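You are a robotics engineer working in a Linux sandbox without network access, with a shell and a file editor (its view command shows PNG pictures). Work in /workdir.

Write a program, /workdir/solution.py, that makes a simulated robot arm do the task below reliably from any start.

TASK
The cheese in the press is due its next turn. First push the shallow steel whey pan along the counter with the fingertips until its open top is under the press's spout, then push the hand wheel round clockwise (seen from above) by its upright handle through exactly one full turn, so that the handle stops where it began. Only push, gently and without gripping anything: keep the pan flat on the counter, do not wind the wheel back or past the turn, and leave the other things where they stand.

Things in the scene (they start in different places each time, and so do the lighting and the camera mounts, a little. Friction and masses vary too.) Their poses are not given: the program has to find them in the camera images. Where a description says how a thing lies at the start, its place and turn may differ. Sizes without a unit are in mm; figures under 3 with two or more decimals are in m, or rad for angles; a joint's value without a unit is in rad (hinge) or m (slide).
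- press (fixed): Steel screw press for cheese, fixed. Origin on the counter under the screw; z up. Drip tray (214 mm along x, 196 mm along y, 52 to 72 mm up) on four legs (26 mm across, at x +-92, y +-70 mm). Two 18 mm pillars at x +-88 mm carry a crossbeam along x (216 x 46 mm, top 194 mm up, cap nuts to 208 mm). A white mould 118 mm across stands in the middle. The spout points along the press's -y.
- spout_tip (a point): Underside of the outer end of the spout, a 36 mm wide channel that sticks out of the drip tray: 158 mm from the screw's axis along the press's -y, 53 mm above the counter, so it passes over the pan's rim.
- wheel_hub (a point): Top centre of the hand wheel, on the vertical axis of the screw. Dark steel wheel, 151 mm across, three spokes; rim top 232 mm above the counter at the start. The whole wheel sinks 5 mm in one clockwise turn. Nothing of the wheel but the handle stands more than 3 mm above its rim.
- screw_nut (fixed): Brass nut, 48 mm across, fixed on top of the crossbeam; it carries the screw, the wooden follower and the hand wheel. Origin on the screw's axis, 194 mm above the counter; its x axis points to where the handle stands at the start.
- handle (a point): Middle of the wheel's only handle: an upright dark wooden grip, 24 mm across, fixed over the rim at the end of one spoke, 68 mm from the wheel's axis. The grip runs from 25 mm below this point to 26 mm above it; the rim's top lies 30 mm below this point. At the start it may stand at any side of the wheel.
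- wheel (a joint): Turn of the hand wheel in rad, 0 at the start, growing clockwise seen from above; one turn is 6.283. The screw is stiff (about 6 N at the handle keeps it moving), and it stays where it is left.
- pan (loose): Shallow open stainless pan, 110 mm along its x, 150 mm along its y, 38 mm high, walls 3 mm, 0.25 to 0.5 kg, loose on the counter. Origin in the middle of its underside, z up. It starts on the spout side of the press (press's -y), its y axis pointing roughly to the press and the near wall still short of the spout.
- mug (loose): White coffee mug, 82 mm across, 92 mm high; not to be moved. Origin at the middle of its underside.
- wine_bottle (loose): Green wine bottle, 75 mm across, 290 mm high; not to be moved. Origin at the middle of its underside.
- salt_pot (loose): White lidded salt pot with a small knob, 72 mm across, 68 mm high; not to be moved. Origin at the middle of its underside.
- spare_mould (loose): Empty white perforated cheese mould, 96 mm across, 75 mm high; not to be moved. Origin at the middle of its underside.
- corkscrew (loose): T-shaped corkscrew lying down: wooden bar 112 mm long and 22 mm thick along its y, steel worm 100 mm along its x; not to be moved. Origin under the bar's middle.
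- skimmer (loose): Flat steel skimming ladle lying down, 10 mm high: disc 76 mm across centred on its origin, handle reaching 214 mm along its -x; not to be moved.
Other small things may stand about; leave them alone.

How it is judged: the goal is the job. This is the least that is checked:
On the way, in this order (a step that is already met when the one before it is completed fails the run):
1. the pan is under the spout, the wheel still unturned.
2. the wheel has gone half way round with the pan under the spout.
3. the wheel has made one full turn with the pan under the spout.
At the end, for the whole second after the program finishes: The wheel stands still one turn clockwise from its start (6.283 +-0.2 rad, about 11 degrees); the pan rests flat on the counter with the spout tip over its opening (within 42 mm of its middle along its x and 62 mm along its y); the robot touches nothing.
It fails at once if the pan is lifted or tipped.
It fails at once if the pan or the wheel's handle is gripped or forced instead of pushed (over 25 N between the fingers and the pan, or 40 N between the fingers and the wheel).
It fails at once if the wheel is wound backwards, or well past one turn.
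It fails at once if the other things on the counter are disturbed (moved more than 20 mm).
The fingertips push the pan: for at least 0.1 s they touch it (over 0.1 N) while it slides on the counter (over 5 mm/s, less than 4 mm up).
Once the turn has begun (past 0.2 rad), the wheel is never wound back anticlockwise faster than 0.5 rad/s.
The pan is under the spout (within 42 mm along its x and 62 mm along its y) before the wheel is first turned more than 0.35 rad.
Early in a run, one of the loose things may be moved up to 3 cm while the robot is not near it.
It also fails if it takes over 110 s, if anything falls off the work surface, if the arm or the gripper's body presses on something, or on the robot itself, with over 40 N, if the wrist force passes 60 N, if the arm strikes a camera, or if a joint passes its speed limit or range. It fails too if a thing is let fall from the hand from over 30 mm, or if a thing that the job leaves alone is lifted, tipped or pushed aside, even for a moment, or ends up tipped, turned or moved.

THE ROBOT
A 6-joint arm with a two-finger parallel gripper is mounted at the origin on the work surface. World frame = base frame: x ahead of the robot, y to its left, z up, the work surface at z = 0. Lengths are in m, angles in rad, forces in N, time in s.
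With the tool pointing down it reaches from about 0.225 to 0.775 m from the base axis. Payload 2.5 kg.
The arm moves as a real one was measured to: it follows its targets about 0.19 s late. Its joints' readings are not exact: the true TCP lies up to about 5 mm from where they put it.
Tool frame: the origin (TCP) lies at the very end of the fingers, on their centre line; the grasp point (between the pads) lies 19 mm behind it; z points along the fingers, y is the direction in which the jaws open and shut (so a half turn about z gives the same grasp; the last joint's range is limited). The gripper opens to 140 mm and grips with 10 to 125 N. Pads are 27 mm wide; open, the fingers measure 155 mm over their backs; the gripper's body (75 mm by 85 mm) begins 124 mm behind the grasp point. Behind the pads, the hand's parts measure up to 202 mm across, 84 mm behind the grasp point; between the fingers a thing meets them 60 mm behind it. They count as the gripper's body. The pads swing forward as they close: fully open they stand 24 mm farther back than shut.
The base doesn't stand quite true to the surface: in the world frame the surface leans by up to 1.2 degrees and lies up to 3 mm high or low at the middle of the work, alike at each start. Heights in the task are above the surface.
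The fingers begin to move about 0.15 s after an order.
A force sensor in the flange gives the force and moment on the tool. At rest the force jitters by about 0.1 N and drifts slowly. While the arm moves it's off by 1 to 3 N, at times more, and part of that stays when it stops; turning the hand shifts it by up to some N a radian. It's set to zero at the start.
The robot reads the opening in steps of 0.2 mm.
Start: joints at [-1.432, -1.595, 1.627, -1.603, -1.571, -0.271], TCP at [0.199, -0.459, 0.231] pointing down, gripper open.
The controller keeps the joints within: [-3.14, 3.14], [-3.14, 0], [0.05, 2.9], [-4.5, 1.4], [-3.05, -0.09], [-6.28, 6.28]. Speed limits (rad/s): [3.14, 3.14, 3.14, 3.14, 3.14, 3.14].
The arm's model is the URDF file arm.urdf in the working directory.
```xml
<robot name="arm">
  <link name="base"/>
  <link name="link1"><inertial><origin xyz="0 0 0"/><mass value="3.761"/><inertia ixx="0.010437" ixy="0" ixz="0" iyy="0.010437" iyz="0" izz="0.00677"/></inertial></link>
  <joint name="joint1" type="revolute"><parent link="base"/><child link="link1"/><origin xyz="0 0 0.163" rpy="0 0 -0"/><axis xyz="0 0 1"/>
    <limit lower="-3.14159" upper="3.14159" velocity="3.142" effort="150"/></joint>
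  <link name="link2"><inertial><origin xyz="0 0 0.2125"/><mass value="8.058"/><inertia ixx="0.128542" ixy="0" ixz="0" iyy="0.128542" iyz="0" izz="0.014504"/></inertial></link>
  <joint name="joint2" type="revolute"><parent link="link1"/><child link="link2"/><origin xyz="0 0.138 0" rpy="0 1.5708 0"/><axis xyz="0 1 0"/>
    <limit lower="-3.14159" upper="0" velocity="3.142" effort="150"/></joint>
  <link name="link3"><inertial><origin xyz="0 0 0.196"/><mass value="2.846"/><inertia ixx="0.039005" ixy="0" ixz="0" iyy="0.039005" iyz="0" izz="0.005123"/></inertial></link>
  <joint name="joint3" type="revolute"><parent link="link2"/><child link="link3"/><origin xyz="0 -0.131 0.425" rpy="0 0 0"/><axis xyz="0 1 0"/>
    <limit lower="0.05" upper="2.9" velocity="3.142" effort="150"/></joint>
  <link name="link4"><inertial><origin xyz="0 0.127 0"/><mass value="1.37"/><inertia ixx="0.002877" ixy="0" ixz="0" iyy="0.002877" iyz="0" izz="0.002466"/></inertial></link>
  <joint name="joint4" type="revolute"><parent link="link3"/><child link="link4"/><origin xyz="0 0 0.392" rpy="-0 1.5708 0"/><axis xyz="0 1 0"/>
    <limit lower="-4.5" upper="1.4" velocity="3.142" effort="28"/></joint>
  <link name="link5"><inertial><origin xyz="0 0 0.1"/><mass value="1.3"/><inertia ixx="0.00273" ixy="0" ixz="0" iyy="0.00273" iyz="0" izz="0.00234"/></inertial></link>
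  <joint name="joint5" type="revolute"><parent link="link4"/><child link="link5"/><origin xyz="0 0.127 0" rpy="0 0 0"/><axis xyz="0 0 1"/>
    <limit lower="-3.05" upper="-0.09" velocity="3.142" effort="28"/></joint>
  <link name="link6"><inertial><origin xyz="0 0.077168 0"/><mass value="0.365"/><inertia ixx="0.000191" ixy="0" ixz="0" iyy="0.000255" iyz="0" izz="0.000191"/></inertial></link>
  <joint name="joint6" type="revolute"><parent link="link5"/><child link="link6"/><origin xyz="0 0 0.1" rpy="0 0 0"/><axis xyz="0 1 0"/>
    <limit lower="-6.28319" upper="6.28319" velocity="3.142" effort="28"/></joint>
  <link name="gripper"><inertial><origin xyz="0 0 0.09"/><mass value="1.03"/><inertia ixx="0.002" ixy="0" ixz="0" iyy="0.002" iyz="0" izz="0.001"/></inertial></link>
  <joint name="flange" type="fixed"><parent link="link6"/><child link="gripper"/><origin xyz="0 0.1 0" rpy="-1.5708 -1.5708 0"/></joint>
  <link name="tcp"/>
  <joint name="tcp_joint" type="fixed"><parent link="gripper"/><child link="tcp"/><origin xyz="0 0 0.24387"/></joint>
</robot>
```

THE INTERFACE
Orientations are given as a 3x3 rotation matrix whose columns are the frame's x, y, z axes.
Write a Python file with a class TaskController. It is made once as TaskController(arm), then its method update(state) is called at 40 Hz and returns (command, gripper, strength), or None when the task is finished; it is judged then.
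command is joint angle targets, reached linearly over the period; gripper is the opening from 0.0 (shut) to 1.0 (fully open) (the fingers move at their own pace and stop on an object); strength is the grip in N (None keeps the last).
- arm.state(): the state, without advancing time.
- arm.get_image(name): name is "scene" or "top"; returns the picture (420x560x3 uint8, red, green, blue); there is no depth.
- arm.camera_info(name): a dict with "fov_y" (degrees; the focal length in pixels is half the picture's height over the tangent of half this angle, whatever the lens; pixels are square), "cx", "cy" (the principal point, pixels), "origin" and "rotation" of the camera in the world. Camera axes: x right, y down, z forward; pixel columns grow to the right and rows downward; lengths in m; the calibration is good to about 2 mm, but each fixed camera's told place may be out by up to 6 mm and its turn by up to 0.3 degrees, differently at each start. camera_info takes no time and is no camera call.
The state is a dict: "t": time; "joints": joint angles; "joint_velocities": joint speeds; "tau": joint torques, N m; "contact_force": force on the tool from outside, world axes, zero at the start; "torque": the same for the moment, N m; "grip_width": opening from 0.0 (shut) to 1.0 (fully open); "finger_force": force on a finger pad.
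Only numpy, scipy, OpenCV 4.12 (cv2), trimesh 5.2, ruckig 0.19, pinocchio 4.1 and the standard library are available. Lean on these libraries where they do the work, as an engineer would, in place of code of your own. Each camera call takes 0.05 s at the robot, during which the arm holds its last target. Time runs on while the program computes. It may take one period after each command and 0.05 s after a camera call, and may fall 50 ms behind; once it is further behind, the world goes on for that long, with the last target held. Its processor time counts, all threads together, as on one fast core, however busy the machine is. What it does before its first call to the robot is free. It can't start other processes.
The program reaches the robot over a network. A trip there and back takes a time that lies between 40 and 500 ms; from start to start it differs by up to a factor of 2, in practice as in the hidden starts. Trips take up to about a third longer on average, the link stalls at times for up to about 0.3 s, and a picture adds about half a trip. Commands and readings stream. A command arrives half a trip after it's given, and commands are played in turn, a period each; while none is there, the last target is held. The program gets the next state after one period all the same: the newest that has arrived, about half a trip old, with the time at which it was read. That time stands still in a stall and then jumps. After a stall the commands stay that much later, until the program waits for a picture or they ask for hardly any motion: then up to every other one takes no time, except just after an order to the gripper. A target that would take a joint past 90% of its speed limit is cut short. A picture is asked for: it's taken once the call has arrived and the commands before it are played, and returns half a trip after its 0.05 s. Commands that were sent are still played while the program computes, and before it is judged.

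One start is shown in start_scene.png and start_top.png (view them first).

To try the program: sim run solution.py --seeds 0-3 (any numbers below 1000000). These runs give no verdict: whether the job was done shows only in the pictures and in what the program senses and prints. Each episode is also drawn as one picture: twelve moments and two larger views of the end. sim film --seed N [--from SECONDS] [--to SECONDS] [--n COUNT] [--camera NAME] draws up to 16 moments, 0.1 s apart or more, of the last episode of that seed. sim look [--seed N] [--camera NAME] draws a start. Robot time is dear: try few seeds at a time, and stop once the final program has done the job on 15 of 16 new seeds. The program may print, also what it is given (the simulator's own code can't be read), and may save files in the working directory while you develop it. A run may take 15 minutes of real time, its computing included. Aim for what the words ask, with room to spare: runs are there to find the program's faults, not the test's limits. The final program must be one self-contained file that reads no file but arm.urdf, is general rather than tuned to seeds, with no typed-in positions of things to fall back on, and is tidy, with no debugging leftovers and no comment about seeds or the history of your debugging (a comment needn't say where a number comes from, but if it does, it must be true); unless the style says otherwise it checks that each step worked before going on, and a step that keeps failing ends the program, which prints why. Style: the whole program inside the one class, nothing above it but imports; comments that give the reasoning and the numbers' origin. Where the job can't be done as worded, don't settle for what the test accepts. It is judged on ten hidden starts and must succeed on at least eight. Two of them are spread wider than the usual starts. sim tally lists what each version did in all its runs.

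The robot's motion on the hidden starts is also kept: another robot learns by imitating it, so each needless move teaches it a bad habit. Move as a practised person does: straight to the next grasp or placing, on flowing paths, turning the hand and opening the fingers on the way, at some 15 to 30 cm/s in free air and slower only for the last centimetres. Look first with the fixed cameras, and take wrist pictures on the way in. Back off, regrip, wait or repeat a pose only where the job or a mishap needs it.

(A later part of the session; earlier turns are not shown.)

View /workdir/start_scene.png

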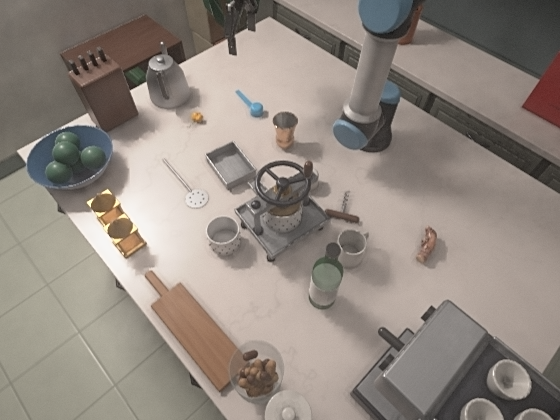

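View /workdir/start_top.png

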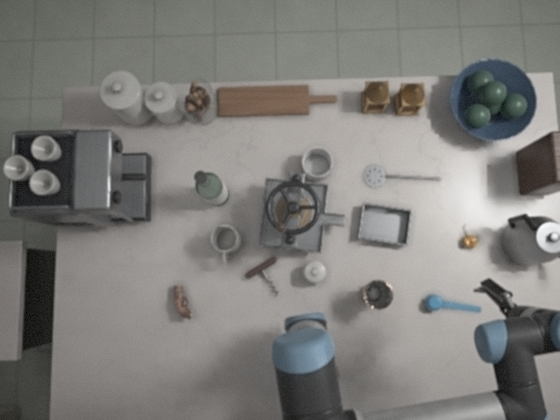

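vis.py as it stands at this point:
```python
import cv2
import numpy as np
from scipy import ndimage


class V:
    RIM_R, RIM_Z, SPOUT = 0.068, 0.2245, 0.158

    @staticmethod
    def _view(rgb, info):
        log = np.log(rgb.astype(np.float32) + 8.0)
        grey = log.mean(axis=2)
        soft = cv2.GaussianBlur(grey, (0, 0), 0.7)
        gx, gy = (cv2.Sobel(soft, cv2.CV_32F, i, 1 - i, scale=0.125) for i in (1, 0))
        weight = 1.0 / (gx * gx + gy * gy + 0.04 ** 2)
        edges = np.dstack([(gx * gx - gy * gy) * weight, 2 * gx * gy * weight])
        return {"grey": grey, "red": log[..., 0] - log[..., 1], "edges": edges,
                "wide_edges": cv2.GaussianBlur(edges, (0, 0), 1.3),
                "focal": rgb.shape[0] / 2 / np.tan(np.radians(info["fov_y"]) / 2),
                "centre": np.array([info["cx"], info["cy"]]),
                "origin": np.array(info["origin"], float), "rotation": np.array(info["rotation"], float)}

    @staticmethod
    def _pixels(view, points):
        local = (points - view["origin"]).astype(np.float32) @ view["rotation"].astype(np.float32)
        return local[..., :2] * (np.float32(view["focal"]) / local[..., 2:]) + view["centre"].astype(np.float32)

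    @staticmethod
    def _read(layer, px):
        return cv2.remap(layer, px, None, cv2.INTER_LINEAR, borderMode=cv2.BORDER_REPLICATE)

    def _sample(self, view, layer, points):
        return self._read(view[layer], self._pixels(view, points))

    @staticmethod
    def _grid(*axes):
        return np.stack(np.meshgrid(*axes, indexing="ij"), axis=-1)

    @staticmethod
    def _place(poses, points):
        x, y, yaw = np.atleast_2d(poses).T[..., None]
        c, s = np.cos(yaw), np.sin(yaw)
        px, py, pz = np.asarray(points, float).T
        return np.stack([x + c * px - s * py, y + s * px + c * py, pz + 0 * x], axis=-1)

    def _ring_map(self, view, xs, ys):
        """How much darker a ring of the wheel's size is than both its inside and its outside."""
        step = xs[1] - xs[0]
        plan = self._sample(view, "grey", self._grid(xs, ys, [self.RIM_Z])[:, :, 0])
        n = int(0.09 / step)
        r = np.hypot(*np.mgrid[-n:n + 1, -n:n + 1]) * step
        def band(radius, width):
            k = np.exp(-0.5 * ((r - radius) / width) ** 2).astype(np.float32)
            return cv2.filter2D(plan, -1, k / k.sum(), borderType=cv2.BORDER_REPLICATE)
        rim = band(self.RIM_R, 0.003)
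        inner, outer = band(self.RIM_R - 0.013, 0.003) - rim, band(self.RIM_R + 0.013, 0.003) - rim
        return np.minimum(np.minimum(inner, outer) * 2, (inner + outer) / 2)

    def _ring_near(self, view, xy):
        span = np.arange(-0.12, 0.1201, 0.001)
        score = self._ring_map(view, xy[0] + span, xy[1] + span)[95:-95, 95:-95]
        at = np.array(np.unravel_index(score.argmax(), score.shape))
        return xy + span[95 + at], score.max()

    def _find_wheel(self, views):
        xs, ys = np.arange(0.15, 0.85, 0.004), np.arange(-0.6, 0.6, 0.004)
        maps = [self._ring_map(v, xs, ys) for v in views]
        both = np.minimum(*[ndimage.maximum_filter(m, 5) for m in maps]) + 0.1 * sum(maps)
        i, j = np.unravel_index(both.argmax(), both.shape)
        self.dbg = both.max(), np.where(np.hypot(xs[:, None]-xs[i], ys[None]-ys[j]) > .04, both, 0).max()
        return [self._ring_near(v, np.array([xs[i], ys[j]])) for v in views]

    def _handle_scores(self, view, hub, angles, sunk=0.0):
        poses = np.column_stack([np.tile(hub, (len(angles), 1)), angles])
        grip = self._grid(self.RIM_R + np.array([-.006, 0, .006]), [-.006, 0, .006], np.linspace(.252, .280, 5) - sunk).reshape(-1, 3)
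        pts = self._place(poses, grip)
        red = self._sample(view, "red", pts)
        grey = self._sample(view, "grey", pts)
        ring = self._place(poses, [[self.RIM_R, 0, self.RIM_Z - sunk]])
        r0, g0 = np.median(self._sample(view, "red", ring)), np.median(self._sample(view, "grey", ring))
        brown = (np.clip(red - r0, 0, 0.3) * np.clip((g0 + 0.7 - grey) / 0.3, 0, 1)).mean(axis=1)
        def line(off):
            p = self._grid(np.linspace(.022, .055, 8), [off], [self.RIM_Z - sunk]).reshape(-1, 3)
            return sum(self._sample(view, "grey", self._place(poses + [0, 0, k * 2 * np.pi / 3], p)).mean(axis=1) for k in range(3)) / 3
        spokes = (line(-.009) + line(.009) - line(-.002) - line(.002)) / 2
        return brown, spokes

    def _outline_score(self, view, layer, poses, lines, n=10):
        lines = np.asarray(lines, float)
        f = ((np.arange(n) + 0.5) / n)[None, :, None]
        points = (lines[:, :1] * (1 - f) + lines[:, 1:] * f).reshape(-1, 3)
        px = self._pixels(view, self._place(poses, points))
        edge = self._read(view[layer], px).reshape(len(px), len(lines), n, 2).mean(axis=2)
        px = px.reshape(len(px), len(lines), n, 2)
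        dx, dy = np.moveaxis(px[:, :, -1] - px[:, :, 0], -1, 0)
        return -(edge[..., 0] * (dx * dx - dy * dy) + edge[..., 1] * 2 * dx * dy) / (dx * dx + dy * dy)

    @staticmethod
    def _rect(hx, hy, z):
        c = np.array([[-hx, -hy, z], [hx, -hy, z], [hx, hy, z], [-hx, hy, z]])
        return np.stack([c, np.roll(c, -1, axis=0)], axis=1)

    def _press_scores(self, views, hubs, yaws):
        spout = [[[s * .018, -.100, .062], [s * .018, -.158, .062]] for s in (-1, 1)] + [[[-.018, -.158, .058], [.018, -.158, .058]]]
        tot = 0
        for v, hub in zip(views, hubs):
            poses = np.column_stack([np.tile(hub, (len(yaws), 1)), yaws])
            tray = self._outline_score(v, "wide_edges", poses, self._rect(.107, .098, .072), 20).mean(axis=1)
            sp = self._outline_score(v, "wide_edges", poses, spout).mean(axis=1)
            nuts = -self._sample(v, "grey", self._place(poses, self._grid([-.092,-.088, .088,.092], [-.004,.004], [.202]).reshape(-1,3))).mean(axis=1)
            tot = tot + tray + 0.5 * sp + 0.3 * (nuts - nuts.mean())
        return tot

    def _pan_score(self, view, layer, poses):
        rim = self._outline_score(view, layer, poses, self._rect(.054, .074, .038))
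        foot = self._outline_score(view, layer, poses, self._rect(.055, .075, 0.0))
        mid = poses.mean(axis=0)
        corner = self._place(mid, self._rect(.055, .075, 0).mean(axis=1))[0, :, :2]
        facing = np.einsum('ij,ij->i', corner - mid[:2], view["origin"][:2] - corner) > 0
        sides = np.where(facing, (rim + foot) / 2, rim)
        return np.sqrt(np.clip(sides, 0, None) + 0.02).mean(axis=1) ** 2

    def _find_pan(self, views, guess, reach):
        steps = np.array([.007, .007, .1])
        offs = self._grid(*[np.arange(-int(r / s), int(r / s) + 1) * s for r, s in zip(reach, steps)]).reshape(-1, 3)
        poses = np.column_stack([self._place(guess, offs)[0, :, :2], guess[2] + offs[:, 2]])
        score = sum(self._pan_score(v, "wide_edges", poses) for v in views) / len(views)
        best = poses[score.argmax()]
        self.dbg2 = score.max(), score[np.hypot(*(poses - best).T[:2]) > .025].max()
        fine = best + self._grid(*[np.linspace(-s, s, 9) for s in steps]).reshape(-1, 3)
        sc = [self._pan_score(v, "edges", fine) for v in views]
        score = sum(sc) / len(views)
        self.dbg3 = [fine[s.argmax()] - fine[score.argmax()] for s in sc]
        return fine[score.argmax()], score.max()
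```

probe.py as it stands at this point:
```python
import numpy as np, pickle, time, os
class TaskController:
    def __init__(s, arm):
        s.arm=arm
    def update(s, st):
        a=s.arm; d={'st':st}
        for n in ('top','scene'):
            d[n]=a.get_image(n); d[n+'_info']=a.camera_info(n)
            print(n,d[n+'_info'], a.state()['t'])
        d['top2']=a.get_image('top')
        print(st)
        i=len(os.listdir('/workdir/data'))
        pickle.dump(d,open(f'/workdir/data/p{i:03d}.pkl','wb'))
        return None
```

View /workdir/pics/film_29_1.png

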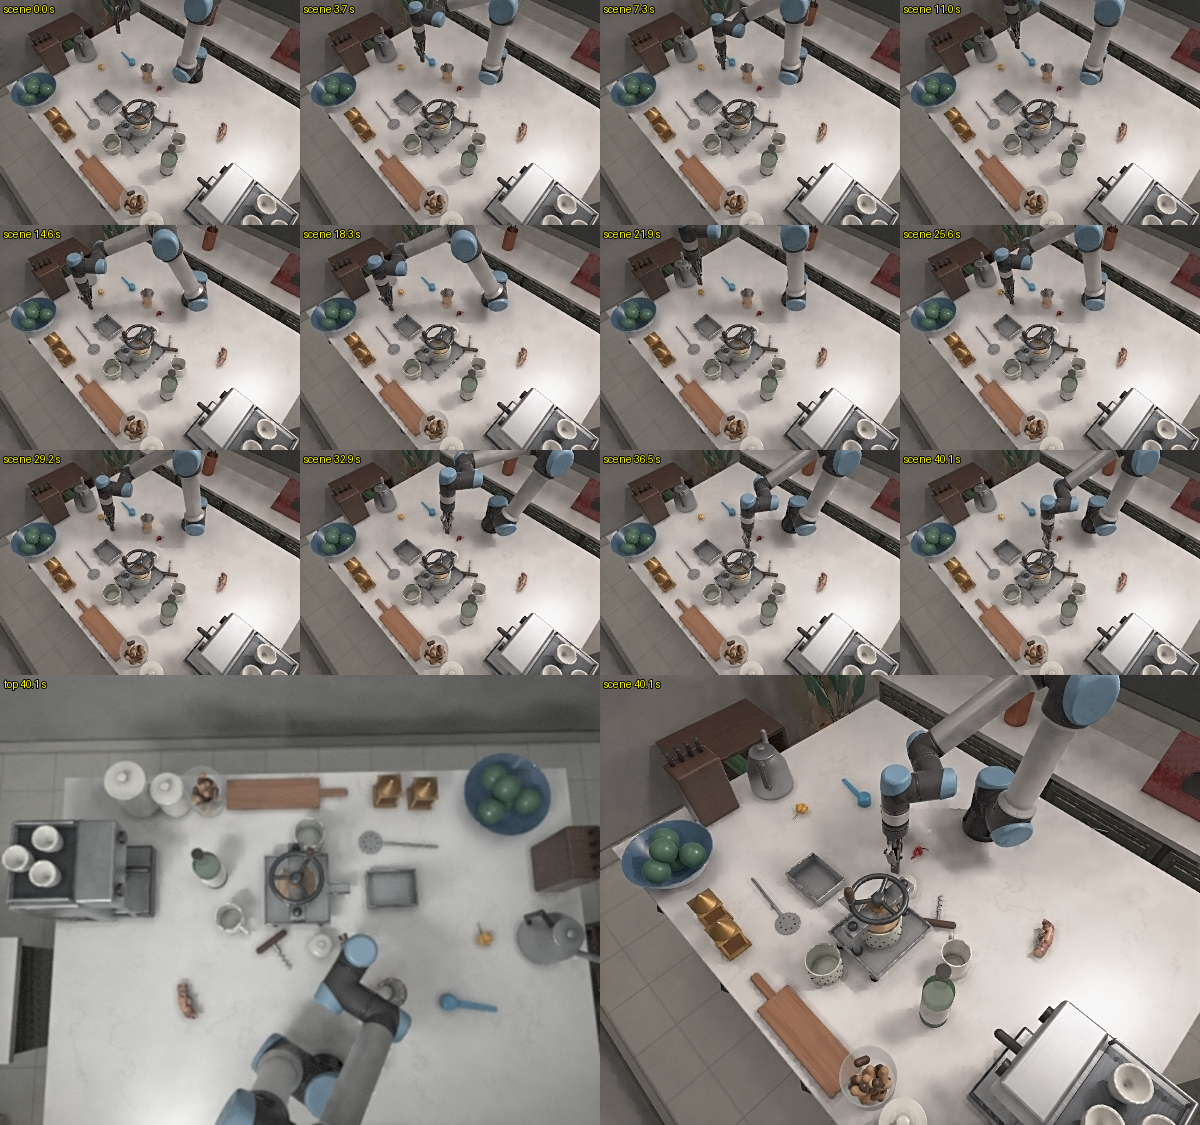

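```bash
cd /workdir; cat > solution.py <<'E'
from collections import deque

import cv2
import numpy as np
import pinocchio as pin
from scipy import ndimage


class TaskController:
    """Pushes the whey pan under the spout, then pushes the hand wheel once round.

    Things are found by laying their known outlines over the two fixed cameras' pictures.
    The hand always points down, so its pose is (x, y, z, yaw), yaw being the direction in
    which the jaws open. A thing's pose is (x, y, yaw). Units are m, rad, s and N.
    """

    class Stop(Exception):
        """A step cannot be done; the message says why."""

    DT = 1 / 40

    # Sizes from the task description.
    WHEEL_R = 0.068                 # axis to handle, and to the middle of the rim's tube
    RIM_Z = 0.2245                  # the tube's middle: its top (232 mm) less 75.5 - 68 mm
    HANDLE_R, HANDLE_TOP = 0.012, 0.288
    SINK = 0.005                    # of the wheel, per turn
    SPOUT = 0.158                   # screw axis to spout tip
    PAN_X, PAN_Y, PAN_TOP = 0.055, 0.075, 0.038     # half sides, height
    PAD_HALF_WIDTH = 0.0135
    FINGER = 0.0075                 # thickness: 155 mm over the backs when open 140 mm

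    # The cameras (6 mm and 0.3 degrees each) and the arm (5 mm) together can misplace a thing
    # by some 15 mm, so the fingers come down 20 mm short of whatever they are to push.
    GAP = 0.020
    # Fingertips 64 mm apart hold the pan square, as one fingertip would not, and still stand
    # 15 mm inside its corners.
    PAN_OPENING = 0.064 / 0.140
    # Half way up the pan's wall; fingers open this far stand about 4 mm higher than the TCP.
    PAN_PUSH_Z = 0.013
    # 14 mm above the wheel's highest part, overlapping the grip's thick middle (262 mm).
    WHEEL_PUSH_Z = 0.249

    FREE_SPEED, NEAR_SPEED, PUSH_SPEED, TOUCH_SPEED = 0.28, 0.12, 0.08, 0.035
    YAW_RATE = 1.8                  # under 60 % of the last joint's limit
    WHEEL_RATE = 1.4                # 9.5 cm/s at the handle
    # Pushing takes about 6 N at most and the sensor is off by about 3 N while moving; these
    # limits lie well above that and below the 25 N and 40 N that count as forcing.
    PAN_FORCE_LIMIT, WHEEL_FORCE_LIMIT = 16.0, 28.0

    def __init__(self, arm):
        cv2.setNumThreads(1)
        self.arm = arm
        self.model = pin.buildModelFromUrdf("arm.urdf")
        self.data = self.model.createData()
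        self.tcp = self.model.getFrameId("tcp")
        # Every target is a weighted mean of the last 0.35 s of waypoints, which turns steps in
        # speed into smooth ramps and rounds the corners of a path.
        window = np.hanning(16)[1:-1]
        self.window = window / window.sum()
        self.camera_shift = {"top": np.zeros(3), "scene": np.zeros(3)}
        self.opening = 1.0
        self.force_limit = self.PAN_FORCE_LIMIT
        self.job = self._job()

    def update(self, state):
        self.state = state
        try:
            return next(self.job, None)
        except self.Stop as why:
            print(f"Stopped at {state['t']:.1f} s: {why}")
            return None

    # ------------------------------------------------------------------ the job

    def _job(self):
        self.q = np.array(self.state["joints"], float)
        self.recent = deque([self._hand_pose(self.q)] * len(self.window), len(self.window))
        self._survey()
        # The hand turns with the wheel, so the last joint has to be wound back for that; the
        # winding is shared between the way to the pan and the way to the wheel.
        wheel_yaw = self._wound_back_yaw(self._wheel_pose(self._landing_turn(), 0.0))
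        yield from self._place_pan((self.recent[-1][3] + wheel_yaw) / 2)
        yield from self._turn_wheel()

    def _survey(self):
        """Finds the wheel, its handle, the spout and the pan before the arm hides anything."""
        views = [self._look("top"), self._look("scene")]
        hubs = self._find_hubs(views)
        self.hub = np.mean(hubs, axis=0)
        # The cameras' errors are independent: the mean is the best guess, and shifting each
        # camera on to it makes their pictures agree near the press.
        for view, hub in zip(views, hubs):
            self.camera_shift[view["name"]] = np.append(self.hub - hub, 0.0)
        self.handle = self._find_handle(views, 0.0)
        if self.handle is None:
            raise self.Stop("the wheel's handle is not to be seen")
        press = np.append(self.hub, self._find_press_yaw(views))
        self.spout, beyond = self._place(press, [[0, -self.SPOUT, 0], [0, -0.29, 0]])[0, :, :2]
        # The pan starts short of the spout and points roughly at the press.
        self.pan = self._find_pan(views, np.append(beyond, press[2]), (0.11, 0.09, 0.7))
        if self.pan is None:
            raise self.Stop("no pan is to be seen on the spout's side of the press")

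    def _place_pan(self, preferred_yaw):
        self.opening = self.PAN_OPENING
        behind, _, _ = self._plan_push(preferred_yaw)
        # The pan may be moved while the hand is away, so the hand pauses for a second look
        # above and behind it, high enough to clear its rim wherever it has gone.
        back = self._place(self.pan, [[0, -0.01, 0]])[0, 0, :2] - self.pan[:2]
        hover = behind + [*back, self.PAN_TOP + 0.02, 0]
        here = self.recent[-1]
        bend = np.array([*hover[:2], max(here[2], hover[2]), hover[3]])
        yield from self._curve([(here + 2 * bend) / 3, hover], self.FREE_SPEED)
        yield from self._settle()
        self._refind_pan(self.pan)

        behind, touch, end = self._plan_push(hover[3])
        yield from self._curve([behind + [0, 0, self.PAN_TOP, 0], behind], self.NEAR_SPEED)
        yield from self._curve([touch], 1.5 * self.TOUCH_SPEED)
        for _ in range(3):
            yield from self._curve([end], self.PUSH_SPEED)
            yield from self._settle()
            self._refind_pan(self.pan + [*(end - touch)[:2], 0])
            across, along = self._spout_in_pan()
            print(f"Spout tip {across * 1e3:+.0f} mm across, {along * 1e3:+.0f} mm along the pan")
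            # The opening reaches 42 and 62 mm from the middle; the rest is left for error.
            if abs(across) < 0.030 and abs(along) < 0.030:
                return
            if along < 0.015:
                break
            _, touch, end = self._plan_push(end[3])
        raise self.Stop("the pan would not go under the spout")

    def _spout_in_pan(self):
        return self._place([0, 0, -self.pan[2]], [[*(self.spout - self.pan[:2]), 0]])[0, 0, :2]

    def _plan_push(self, preferred_yaw):
        """Hand poses behind the pan, touching it, and with its middle under the spout.

        The pan slides without turning while the line of the push through its middle passes
        between the fingertips: with the hand up to 8 mm off centre, up to 0.55 rad askew.
        """
        across, along = self._spout_in_pan()
        skew = np.clip(np.arctan2(across, along), -0.55, 0.55)
        way = np.array([np.sin(skew), np.cos(skew), 0.0])
        touch = np.array([np.clip(-self.PAN_Y * np.tan(skew), -0.008, 0.008),
                          -self.PAN_Y - self.PAD_HALF_WIDTH, self.PAN_PUSH_Z])
        points = [touch - [0, self.GAP, 0], touch, touch + way * (way[:2] @ [across, along])]
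        yaw = self.pan[2] + np.pi * np.round((preferred_yaw - self.pan[2]) / np.pi)
        return np.column_stack([self._place(self.pan, points)[0], [yaw] * 3])

    def _refind_pan(self, expected):
        """One picture is enough if it shows the pan where it should be; otherwise both are used."""
        views = [self._look("top")]
        pan = self._find_pan(views, expected, (0.05, 0.07, 0.4))
        if pan is None or np.hypot(*(pan - expected)[:2]) > 0.012:
            views.append(self._look("scene"))
            pan = self._find_pan(views, expected, (0.08, 0.13, 0.5))
        if pan is None:
            raise self.Stop("the pan is no longer to be seen")
        self.pan = pan

    def _turn_wheel(self):
        """Turns are counted clockwise; at 0 the cameras expect the finger to meet the handle."""
        start = self._landing_turn()
        yield from self._land_behind_handle(start)
        self.force_limit = self.WHEEL_FORCE_LIMIT
        # Ending where the handle was first felt cancels the cameras' and the arm's errors.
        contact = yield from self._feel_for_handle()
        goal = contact + 2 * np.pi
        for _ in range(3):
            yield from self._sweep(goal, self.WHEEL_RATE)
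            yield from self._settle()
            yield from self._leave_handle()
            seen = self._find_handle([self._look("scene")], self.SINK)
            if seen is None:
                seen = self._find_handle([self._look("top")], self.SINK)
            if seen is None:
                raise self.Stop("the handle is hidden, so the turn could not be checked")
            short = self._wrap(seen - self.handle)
            print(f"Wheel turned {2 * np.pi - short:.2f} rad")
            # The camera reads the handle to about 0.05 rad; 0.2 rad is allowed.
            if abs(short) < 0.12:
                return
            if short < 0:
                raise self.Stop("the wheel has gone past the turn and must not be wound back")
            yield from self._land_behind_handle(contact + 2 * np.pi - short + start)
            yield from self._feel_for_handle()
            # A small shortfall is give in the fingers and has to be pushed out; after a large
            # one the finger has slipped off, and the goal itself stands.
            goal += short if short < 0.25 else 0.0
        raise self.Stop("the wheel keeps stopping short of the full turn")

    def _landing_turn(self):
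        return -self.GAP / (self.WHEEL_R * 0.9)

    def _wheel_pose(self, turn, base_yaw):
        """The shut fingers trail the handle with one finger's flat back square to its path.

        That back is 27 mm wide, so the handle stays on it though the axis is not known exactly.
        """
        trail = np.arcsin((self.HANDLE_R + self.FINGER) / self.WHEEL_R)
        bearing = self.handle + trail - turn
        xy = self.hub + self.WHEEL_R * np.cos(trail) * np.array([np.cos(bearing), np.sin(bearing)])
        z = self.WHEEL_PUSH_Z - self.SINK * turn / (2 * np.pi)
        return np.array([*xy, z, bearing + np.pi / 2 + base_yaw])

    def _wound_back_yaw(self, pose, to_go=2 * np.pi):
        """Of pose's yaws, half turns apart, the nearest that leaves the last joint room to go."""
        now = self.recent[-1][3]
        joint = self._solve(np.append(pose[:3], now), self.q, 25)[5]
        # A clockwise turn raises the last joint. 1 rad is kept for the run-up, for the base's
        # swing and as margin.
        least = now + joint - (2 * np.pi - to_go - 1.0)
        halves = max(np.round((now - pose[3]) / np.pi), np.ceil((least - pose[3]) / np.pi))
        return pose[3] + np.pi * halves

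    def _land_behind_handle(self, turn):
        """Up, over the wheel and down behind the handle in one arc, shutting the fingers."""
        pose = self._wheel_pose(turn, 0.0)
        self.base_yaw = self._wound_back_yaw(pose, 2 * np.pi - max(turn, 0.0)) - pose[3]
        self.turn = turn
        land = self._wheel_pose(turn, self.base_yaw)
        above = np.array([*land[:2], self.HANDLE_TOP + 0.015, land[3]])
        here = self.recent[-1]
        if here[2] < self.PAN_TOP:
            # Slant away from the pan's wall so as not to drag it up, and neither turn nor shut
            # the fingers until they are above its rim.
            away = self._place(self.pan, [[0, -0.012, 0]])[0, 0, :2] - self.pan[:2]
            yield from self._curve([here + [*away, 0.008, 0], here + [*away, 0.06, 0]], self.NEAR_SPEED)
            here = self.recent[-1]
        self.opening = 0.0
        crest = self.HANDLE_TOP + 0.09
        yield from self._curve([[*here[:2], crest - 0.03, (here[3] + land[3]) / 2],
                                [*here[:2], crest, land[3]], [*land[:2], crest, land[3]], above],
                               self.FREE_SPEED)
        yield from self._curve([land], self.NEAR_SPEED)

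    def _feel_for_handle(self):
        """Creeps on round the circle until the handle pushes back; returns the turn at that point."""
        start, pushes = self.turn, []
        while self.turn < start + 1.2:
            yield from self._sweep(self.turn + self.TOUCH_SPEED / self.WHEEL_R * self.DT, np.inf)
            hand = self._hand_pose(self.state["joints"])
            if hand[2] > self.HANDLE_TOP - 0.01:
                continue
            x, y = hand[:2] - self.hub
            goal_x, goal_y = self.recent[-1][:2] - self.hub
            turn = self.turn + self._wrap(np.arctan2(goal_y, goal_x) - np.arctan2(y, x))
            pushes.append((turn, self.state["contact_force"][:2] @ np.array([-y, x]) / np.hypot(x, y)))
            # The sensor's offset changes slowly, so contact is a lasting step above the
            # readings just before it: half the 6 N that the screw needs.
            turns, forces = np.array(pushes).T
            if len(forces) > 8 and forces[-4:].min() > np.median(forces[:-4][-16:]) + 3.0:
                return turns[-4]
        raise self.Stop("the finger did not meet the handle")

    def _sweep(self, goal, rate):
        steps = max(1, int(np.ceil(abs(goal - self.turn) / (rate * self.DT))))
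        for self.turn in np.linspace(self.turn, goal, steps + 1)[1:]:
            yield self._step(self._wheel_pose(self.turn, self.base_yaw))

    def _leave_handle(self):
        """Backs off the handle and rises out of the scene camera's sight of the wheel."""
        off = self._wheel_pose(self.turn - 0.2, self.base_yaw)
        off[3] = self.recent[-1][3]
        aside = self.hub - self.arm.camera_info("scene")["origin"][:2]
        aside *= 0.03 / np.linalg.norm(aside)
        yield from self._curve([off, off + [0, 0, 0.06, 0], off + [0, 0, 0.09, 0],
                                off + [*aside, 0.11, 0]], 0.18)
        yield from self._settle()

    # ------------------------------------------------------------------ moving

    def _hand_pose(self, q):
        pin.framesForwardKinematics(self.model, self.data, np.asarray(q, float))
        frame = self.data.oMf[self.tcp]
        return np.append(frame.translation, np.arctan2(frame.rotation[1, 1], frame.rotation[0, 1]))

    def _solve(self, pose, q, rounds=3):
        """Newton steps from q to the joints for pose, short enough to stay on the same branch."""
        c, s = np.cos(pose[3]), np.sin(pose[3])
        rotation = np.array([[-s, c, 0], [c, s, 0], [0, 0, -1.0]])
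        for _ in range(rounds):
            pin.framesForwardKinematics(self.model, self.data, q)
            frame = self.data.oMf[self.tcp]
            error = np.append(pose[:3] - frame.translation, pin.log3(rotation @ frame.rotation.T))
            jacobian = pin.computeFrameJacobian(self.model, self.data, q, self.tcp, pin.LOCAL_WORLD_ALIGNED)
            step = np.linalg.solve(jacobian, error)
            q = q + step / max(1.0, np.abs(step).max() / 0.2)
        if np.linalg.norm(error) > 0.002:
            raise self.Stop(f"the hand cannot reach {np.round(pose[:3], 3)}")
        return q

    def _step(self, waypoint):
        force = np.linalg.norm(self.state["contact_force"])
        if force > self.force_limit:
            raise self.Stop(f"something resists with {force:.0f} N, too much for a gentle push")
        self.recent.append(np.asarray(waypoint, float))
        self.q = self._solve(self.window @ np.array(self.recent), self.q)
        return self.q.copy(), self.opening, 15.0

    def _curve(self, controls, speed):
        """Follows the Bezier curve from the last waypoint along controls, at an even speed."""
        u = np.linspace(0, 1, 60)[:, None, None]
        points = np.array([self.recent[-1], *controls])[None].repeat(len(u), axis=0)
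        while points.shape[1] > 1:
            points = points[:, :-1] * (1 - u) + points[:, 1:] * u
        points = points[:, 0]
        moves = np.diff(points, axis=0)
        spans = np.maximum(np.linalg.norm(moves[:, :3], axis=1) / speed, np.abs(moves[:, 3]) / self.YAW_RATE)
        times = np.append(0.0, np.cumsum(spans))
        for t in np.linspace(0, times[-1], int(np.ceil(times[-1] / self.DT)) + 1)[1:]:
            yield self._step([np.interp(t, times, column) for column in points.T])

    def _settle(self):
        """Lets the smoothed target arrive at the last waypoint."""
        for _ in self.window[1:]:
            yield self._step(self.recent[-1])

    # ------------------------------------------------------------------ seeing

    def _look(self, name):
        """Takes a picture. Logarithms make its contrasts the same in light and in shade."""
        log = np.log(self.arm.get_image(name).astype(np.float32) + 8.0)
        info = self.arm.camera_info(name)
        grey = (log[..., 0] + log[..., 1] + log[..., 2]) / 3
        soft = cv2.GaussianBlur(grey, (0, 0), 0.7)
        gx, gy = (cv2.Sobel(soft, cv2.CV_32F, i, 1 - i, scale=0.125) for i in (1, 0))
        # Edges are kept as doubled angles, so that a glinting rim counts like a dark one, and
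        # level off above 4 % a pixel, so that no single glint outweighs a whole outline.
        edges = np.dstack([gx * gx - gy * gy, 2 * gx * gy]) / (gx * gx + gy * gy + 0.04 ** 2)[..., None]
        return {"name": name, "grey": grey, "red": log[..., 0] - log[..., 1], "edges": edges,
                "wide_edges": cv2.GaussianBlur(edges, (0, 0), 1.3),
                "focal": len(grey) / 2 / np.tan(np.radians(info["fov_y"]) / 2),
                "centre": np.float32([info["cx"], info["cy"]]),
                "origin": np.array(info["origin"]), "rotation": np.float32(info["rotation"])}

    def _pixels(self, view, points):
        local = np.float32(points - view["origin"] - self.camera_shift[view["name"]]) @ view["rotation"]
        return local[..., :2] * (np.float32(view["focal"]) / local[..., 2:]) + view["centre"]

    def _sample(self, view, layer, points):
        return cv2.remap(view[layer], self._pixels(view, points), None, cv2.INTER_LINEAR,
                         borderMode=cv2.BORDER_REPLICATE)

    def _ring_map(self, view, xs, ys):
        """How much darker a ring of the rim's size and height is than its inside and its outside."""
        plan = self._sample(view, "grey", self._grid(xs, ys, [self.RIM_Z]).reshape(len(xs), len(ys), 3))
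        step = xs[1] - xs[0]
        n = int(0.09 / step)
        radius = np.hypot(*np.mgrid[-n:n + 1, -n:n + 1]) * step
        bands = []
        for offset in (-0.013, 0.0, 0.013):     # the tube is 15 mm thick
            kernel = np.float32(np.exp(-0.5 * ((radius - self.WHEEL_R - offset) / 0.003) ** 2))
            bands.append(cv2.filter2D(plan, -1, kernel / kernel.sum(), borderType=cv2.BORDER_REPLICATE))
        inner, outer = bands[0] - bands[1], bands[2] - bands[1]
        return np.minimum(2 * np.minimum(inner, outer), (inner + outer) / 2)

    def _find_hubs(self, views):
        """The wheel's axis as each camera has it. Only at the right height do both see a ring."""
        xs, ys = np.arange(0.1, 0.9, 0.004), np.arange(-0.6, 0.6, 0.004)
        maps = [self._ring_map(view, xs, ys) for view in views]
        # The cameras may disagree by 2 cm.
        both = np.minimum(*[ndimage.maximum_filter(m, 7) for m in maps]) + 0.1 * sum(maps)
        # In trial pictures the wheel scored 0.27 or more, anything else under 0.2.
        if both.max() < 0.2:
            raise self.Stop("the hand wheel is not to be seen")
        i, j = np.unravel_index(both.argmax(), both.shape)
        span = np.arange(-120, 121) * 0.001
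        hubs = []
        for view in views:
            score = self._ring_map(view, xs[i] + span, ys[j] + span)[90:-90, 90:-90]
            hubs.append([xs[i], ys[j]] + span[90 + np.array(np.unravel_index(score.argmax(), score.shape))])
        return hubs

    def _about_hub(self):
        """Poses on the wheel's axis, one for each degree."""
        return self._grid(*self.hub[:, None], np.radians(np.arange(-180, 180)))

    def _find_handle(self, views, sunk):
        """The handle's bearing, or None: three dark spokes, one of them ending in dark brown wood."""
        poses = self._about_hub()
        grip = self._place(poses, self._grid(self.WHEEL_R + np.array([-0.006, 0, 0.006]), [-0.006, 0, 0.006],
                                             np.linspace(0.252, 0.280, 5) - sunk))
        rim = self._place(poses, [[self.WHEEL_R, 0, self.RIM_Z - sunk]])
        on, beside = (self._place(poses, self._grid(np.linspace(0.022, 0.055, 8), [-y, y], [self.RIM_Z - sunk]))
                      for y in (0.002, 0.009))
        brown = spokes = 0.0
        for view in views:
            # Colours are taken against the grey rim's; the follower below is wood too, but pale.
            redder, paler = (self._sample(view, layer, grip) - np.median(self._sample(view, layer, rim))
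                             for layer in ("red", "grey"))
            brown += (np.clip(redder, 0, 0.3) * np.clip((0.7 - paler) / 0.3, 0, 1)).mean(axis=1)
            spoke = (self._sample(view, "grey", beside) - self._sample(view, "grey", on)).mean(axis=1)
            spokes += np.tile(spoke.reshape(3, -1).mean(axis=0), 3)
        best = ndimage.gaussian_filter1d(2 * brown + spokes, 1.5, mode="wrap").argmax()
        # In trial pictures the grip scored 0.055 or more in each view.
        return poses[best, 2] if brown[best] > 0.035 * len(views) else None

    def _line_scores(self, view, layer, poses, lines, count=10):
        """For each pose and each of the model's lines, how well edges run along it (-1 to 1)."""
        lines = np.asarray(lines, float)
        u = ((np.arange(count) + 0.5) / count)[:, None]
        points = self._place(poses, (lines[:, :1] * (1 - u) + lines[:, 1:] * u).reshape(-1, 3))
        edge = self._sample(view, layer, points).reshape(len(poses), len(lines), count, 2).mean(axis=2)
        run = self._pixels(view, points[:, count - 1::count]) - self._pixels(view, points[:, ::count])
        dx, dy = run[..., 0], run[..., 1]
        return -(edge[..., 0] * (dx * dx - dy * dy) + edge[..., 1] * 2 * dx * dy) / (dx * dx + dy * dy)

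    def _find_press_yaw(self, views):
        """The tray's rim gives the yaw to a quarter turn; the dark cap nuts and the spout settle it."""
        poses = self._about_hub()
        spout = [[[-0.018, -0.1, 0.062], [-0.018, -self.SPOUT, 0.062]],
                 [[0.018, -0.1, 0.062], [0.018, -self.SPOUT, 0.062]],
                 [[-0.018, -self.SPOUT, 0.058], [0.018, -self.SPOUT, 0.058]]]
        nuts = self._place(poses, self._grid([-0.092, -0.088, 0.088, 0.092], [-0.004, 0.004], [0.202]))
        score = 0.0
        for view in views:
            score += self._line_scores(view, "wide_edges", poses, self._rectangle(0.107, 0.098, 0.072), 20).mean(axis=1)
            score += 0.5 * self._line_scores(view, "wide_edges", poses, spout).mean(axis=1)
            score -= 0.3 * self._sample(view, "grey", nuts).mean(axis=1)
        return poses[score.argmax(), 2]

    def _pan_scores(self, views, layer, poses, count):
        """The fit of the pan's rim, and of the foot of those walls that face the camera."""
        rim = self._rectangle(self.PAN_X - 0.001, self.PAN_Y - 0.001, self.PAN_TOP)
        foot = self._rectangle(self.PAN_X, self.PAN_Y, 0.0)
        middle = poses.mean(axis=0)
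        walls = self._place(middle, foot.mean(axis=1))[0, :, :2]
        total = 0.0
        for view in views:
            facing = ((walls - middle[:2]) * (view["origin"][:2] - walls)).sum(axis=1) > 0
            sides = self._line_scores(view, layer, poses, rim, count)
            if facing.any():
                sides[:, facing] = (sides[:, facing] + self._line_scores(view, layer, poses, foot[facing], count)) / 2
            # The root favours four fair sides over two strong ones, such as a shadow offers.
            total += np.sqrt(np.clip(sides, 0, None) + 0.02).mean(axis=1) ** 2
        return total / len(views)

    def _find_pan(self, views, guess, reach):
        """The pan's pose within reach (across, along, yaw) of guess, or None."""
        steps = np.array([0.007, 0.007, 0.1])
        offsets = self._grid(*[np.arange(-n, n + 1) * step for n, step in zip(np.int32(reach / steps), steps)])
        poses = np.column_stack([self._place(guess, offsets)[0, :, :2], guess[2] + offsets[:, 2]])
        scores = self._pan_scores(views, "wide_edges", poses, 6)
        # On this coarse grid the pan and its shadow score much alike, so the three best places
        # are each tried closely.
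        near = []
        for _ in range(3):
            best = poses[scores.argmax()]
            scores[np.hypot(*(poses - best).T[:2]) < 0.012] = 0.0
            near.append(best + self._grid(*[np.linspace(-step, step, 7) for step in steps]))
        near = np.vstack(near)
        scores = self._pan_scores(views, "edges", near, 12)
        return near[scores.argmax()] if scores.max() > 0.25 else None

    # ------------------------------------------------------------------ geometry

    @staticmethod
    def _wrap(angle):
        return (angle + np.pi) % (2 * np.pi) - np.pi

    @staticmethod
    def _grid(*axes):
        return np.stack(np.meshgrid(*axes, indexing="ij"), axis=-1).reshape(-1, len(axes))

    @staticmethod
    def _rectangle(half_x, half_y, z):
        corners = np.array([[-half_x, -half_y, z], [half_x, -half_y, z], [half_x, half_y, z], [-half_x, half_y, z]])
        return np.stack([corners, np.roll(corners, -1, axis=0)], axis=1)

    @staticmethod
    def _place(poses, points):
        """A thing's own points in the world, for each of its poses: an array (pose, point, xyz)."""
        x, y, yaw = np.atleast_2d(poses).T[..., None]
        px, py, pz = np.asarray(points, float).T
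        c, s = np.cos(yaw), np.sin(yaw)
        return np.stack(np.broadcast_arrays(x + c * px - s * py, y + s * px + c * py, pz), axis=-1)
E
mkdir -p logs
cat > mkdev.py <<'E'
src=open('solution.py').read().replace('class TaskController:','class Base:')
open('dev.py','w').write(src+'''

import pickle, os
class Rec:
    def __init__(s, arm, L): s.a=arm; s.L=L
    def camera_info(s,n): return s.a.camera_info(n)
    def get_image(s,n):
        im=s.a.get_image(n); s.L['ims'].append((n,im,s.a.camera_info(n),len(s.L['st']))); return im
class TaskController(Base):
    def __init__(s, arm):
        s.L={'st':[],'ims':[],'cmd':[],'pans':[]}; super().__init__(Rec(arm,s.L))
    def _find_pan(s,views,g,r):
        p=super()._find_pan(views,g,r); s.L['pans'].append((len(s.L['ims']),p))
        print('t',round(s.state['t'],2),'pan',len(views),None if p is None else ((p-g).round(3),s._pan_scores(views,'edges',p[None],12).round(2))); return p
    def _feel_for_handle(s):
        c=yield from super()._feel_for_handle(); s.L['contact']=c; print('contact',round(c,3),'t',round(s.state['t'],2)); return c
    def update(s,st):
        s.L['st'].append(st); r=super().update(st); s.L['cmd'].append(r)
        if r is None:
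            s.L.update({k:getattr(s,k,None) for k in ('hub','handle','spout','camera_shift')})
            f='/workdir/logs/r%03d.pkl'%len(os.listdir('/workdir/logs')); pickle.dump(s.L,open(f,'wb')); print(f)
        return r
''')
E
cat > dry.py <<'E'
# offline: perception + path check on saved pictures
import pickle,glob,time,numpy as np
from solution import TaskController as T
np.set_printoptions(precision=3,suppress=True,linewidth=200)
class A:
    def __init__(s,d): s.d=d
    def get_image(s,n): return s.d[n]
    def camera_info(s,n): return s.d[n+'_info']
class C(T):
    def _refind_pan(s,e): s.pan=e
    def _feel_for_handle(s):
        yield from s._sweep(.15,.5); return 0.
for f in sorted(glob.glob('data/p*')):
    d=pickle.load(open(f,'rb')); c=C(A(d)); st=d['st']; Q=[]
    import io,contextlib
    with contextlib.redirect_stdout(io.StringIO()) as o:
        t0=time.process_time(); r=c.update(st); t1=time.process_time(); pan=c.pan.copy(); sp=c._spout_in_pan()
        while r is not None: Q.append(r[0]); r=c.update(st)
    Q=np.array(Q); P=np.array([c._hand_pose(q) for q in Q])
    rr=np.hypot(*(P[:,:2]-c.hub).T); i0=np.argmax(rr<.13)
    print(f[-7:-4],'cpu %.2f T %.1f'%(t1-t0,len(Q)/40),pan,sp,'q6',np.array([Q[:,5].min(),Q[:,5].max()]),'v',np.abs(np.diff(Q,axis=0)).max(0)*40,'z@.13 %.3f zmax %.3f'%(P[i0,2],P[:,2].max()),o.getvalue().split('\n')[-2])
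E
python dry.py
```

```text
000 cpu 0.18 T 14.1 [ 0.501 -0.07  -0.427] [-0.011  0.107] q6 [-3.929  2.74 ] v [0.566 0.332 0.584 0.742 0.    1.768] z@.13 0.354 zmax 0.355 Wheel turned 6.28 rad
001 cpu 0.17 T 14.3 [ 0.563 -0.213  0.   ] [0.002 0.13 ] q6 [-3.367  3.304] v [0.512 0.412 0.737 0.699 0.    1.579] z@.13 0.356 zmax 0.356 Wheel turned 6.28 rad
002 cpu 0.16 T 14.2 [ 0.603 -0.264  0.051] [-0.01   0.132] q6 [-2.365  4.643] v [0.55  0.463 0.731 0.704 0.    1.573] z@.13 0.353 zmax 0.355 Wheel turned 6.28 rad
003 cpu 0.16 T 13.8 [ 0.42  -0.115 -0.738] [-0.024  0.102] q6 [-1.793  5.1  ] v [0.616 0.374 0.752 0.794 0.    1.585] z@.13 0.354 zmax 0.356 Wheel turned 6.30 rad
004 cpu 0.16 T 13.6 [ 0.466 -0.212 -0.271] [0.005 0.1  ] q6 [-2.198  5.543] v [0.538 0.323 0.662 0.729 0.    1.603] z@.13 0.354 zmax 0.355 Wheel turned 6.27 rad
005 cpu 0.16 T 14.2 [ 0.509 -0.194 -0.009] [0.018 0.126] q6 [-2.729  3.982] v [0.496 0.372 0.769 0.712 0.    1.58 ] z@.13 0.355 zmax 0.356 Wheel turned 6.32 rad
006 cpu 0.16 T 14.4 [ 0.567 -0.107 -0.116] [-0.027  0.115] q6 [-2.719  4.088] v [0.568 0.402 0.644 0.707 0.    1.577] z@.13 0.355 zmax 0.356 Wheel turned 6.28 rad
007 cpu 0.15 T 13.8 [ 0.508 -0.205 -0.265] [-0.003  0.117] q6 [-2.13   4.983] v [0.512 0.361 0.755 0.716 0.    1.572] z@.13 0.353 zmax 0.355 Wheel turned 6.28 rad
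008 cpu 0.16 T 14.3 [ 0.554 -0.093  0.059] [-0.002  0.119] q6 [-3.153  3.524] v [0.571 0.403 0.728 0.703 0.    1.589] z@.13 0.356 zmax 0.356 Wheel turned 6.30 rad
009 cpu 0.15 T 13.7 [ 0.45  -0.224 -0.384] [-0.024  0.112] q6 [-2.125  5.256] v [0.582 0.312 0.717 0.753 0.    1.596] z@.13 0.353 zmax 0.355 Wheel turned 6.28 rad
010 cpu 0.14 T 13.9 [ 0.435 -0.224 -0.46 ] [-0.     0.121] q6 [-3.307  3.457] v [0.6   0.28  0.66  0.75  0.    1.598] z@.13 0.356 zmax 0.356 Wheel turned 6.30 rad
011 cpu 0.15 T 14.1 [ 0.538 -0.131 -0.067] [0.003 0.102] q6 [-2.904  3.899] v [0.542 0.383 0.637 0.709 0.    1.582] z@.13 0.355 zmax 0.356 Wheel turned 6.32 rad
012 cpu 0.15 T 13.7 [ 0.461 -0.162 -0.227] [-0.018  0.108] q6 [-2.167  5.309] v [0.596 0.32  0.707 0.76  0.    1.604] z@.13 0.353 zmax 0.355 Wheel turned 6.30 rad
013 cpu 0.16 T 14.2 [ 0.542 -0.234 -0.11 ] [-0.025  0.112] q6 [-2.504  4.402] v [0.532 0.405 0.606 0.698 0.    1.608] z@.13 0.353 zmax 0.356 Wheel turned 6.28 rad
014 cpu 0.15 T 13.8 [ 0.448 -0.179 -0.201] [0.025 0.102] q6 [-2.704  4.001] v [0.517 0.322 0.788 0.739 0.    1.584] z@.13 0.356 zmax 0.356 Wheel turned 6.30 rad
015 cpu 0.16 T 14.1 [ 0.497 -0.072  0.167] [0.002 0.108] q6 [-3.823  2.903] v [0.57  0.373 0.653 0.743 0.    1.655] z@.13 0.355 zmax 0.356 Wheel turned 6.27 rad
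016 cpu 0.15 T 14.2 [ 0.551 -0.26   0.046] [0.035 0.105] q6 [-3.077  3.702] v [0.466 0.417 0.635 0.686 0.    1.57 ] z@.13 0.355 zmax 0.356 Wheel turned 6.28 rad
017 cpu 0.16 T 14.5 [ 0.586 -0.284  0.014] [-0.003  0.126] q6 [-2.373  5.22 ] v [0.512 0.449 0.673 0.691 0.    1.571] z@.13 0.353 zmax 0.356 Wheel turned 6.30 rad
018 cpu 0.15 T 14.6 [ 0.529 -0.088 -0.128] [0.021 0.127] q6 [-3.875  2.765] v [0.57  0.409 0.662 0.711 0.    1.715] z@.13 0.353 zmax 0.356 Wheel turned 6.32 rad
019 cpu 0.15 T 13.9 [ 0.434 -0.155 -0.592] [0.006 0.107] q6 [-3.55   3.086] v [0.512 0.467 0.691 0.766 0.    1.693] z@.13 0.354 zmax 0.356 Wheel turned 6.34 rad
020 cpu 0.14 T 14.1 [ 0.561 -0.217 -0.344] [-0.021  0.121] q6 [-3.7    2.989] v [0.539 0.394 0.646 0.693 0.    1.704] z@.13 0.355 zmax 0.356 Wheel turned 6.30 rad
021 cpu 0.14 T 14.0 [ 0.571 -0.155 -0.04 ] [-0.01   0.115] q6 [-2.19   5.292] v [0.567 0.412 0.714 0.704 0.    1.568] z@.13 0.353 zmax 0.355 Wheel turned 6.27 rad
022 cpu 0.15 T 14.2 [ 0.467 -0.174 -0.146] [-0.005  0.12 ] q6 [-3.015  3.833] v [0.617 0.332 0.63  0.747 0.    1.624] z@.13 0.355 zmax 0.356 Wheel turned 6.32 rad
023 cpu 0.16 T 13.7 [ 0.428 -0.198 -0.625] [-0.016  0.121] q6 [-1.92   4.912] v [0.547 0.331 0.806 0.761 0.    1.578] z@.13 0.354 zmax 0.355 Wheel turned 6.30 rad
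024 cpu 0.15 T 14.5 [ 0.529 -0.148  0.183] [0.043 0.119] q6 [-2.578  4.322] v [0.515 0.392 0.633 0.695 0.    1.579] z@.13 0.354 zmax 0.356 Wheel turned 6.28 rad
025 cpu 0.16 T 13.8 [ 0.482 -0.218 -0.086] [-0.011  0.108] q6 [-2.329  5.202] v [0.512 0.365 0.656 0.727 0.    1.616] z@.13 0.354 zmax 0.355 Wheel turned 6.23 rad
026 cpu 0.15 T 14.0 [ 0.534 -0.233  0.003] [-0.008  0.122] q6 [-2.361  4.542] v [0.478 0.405 0.682 0.702 0.    1.603] z@.13 0.353 zmax 0.355 Wheel turned 6.27 rad
027 cpu 0.15 T 13.9 [ 0.541 -0.092  0.008] [-0.006  0.106] q6 [-2.254  4.51 ] v [0.566 0.391 0.711 0.71  0.    1.593] z@.13 0.353 zmax 0.355 Wheel turned 6.28 rad
```

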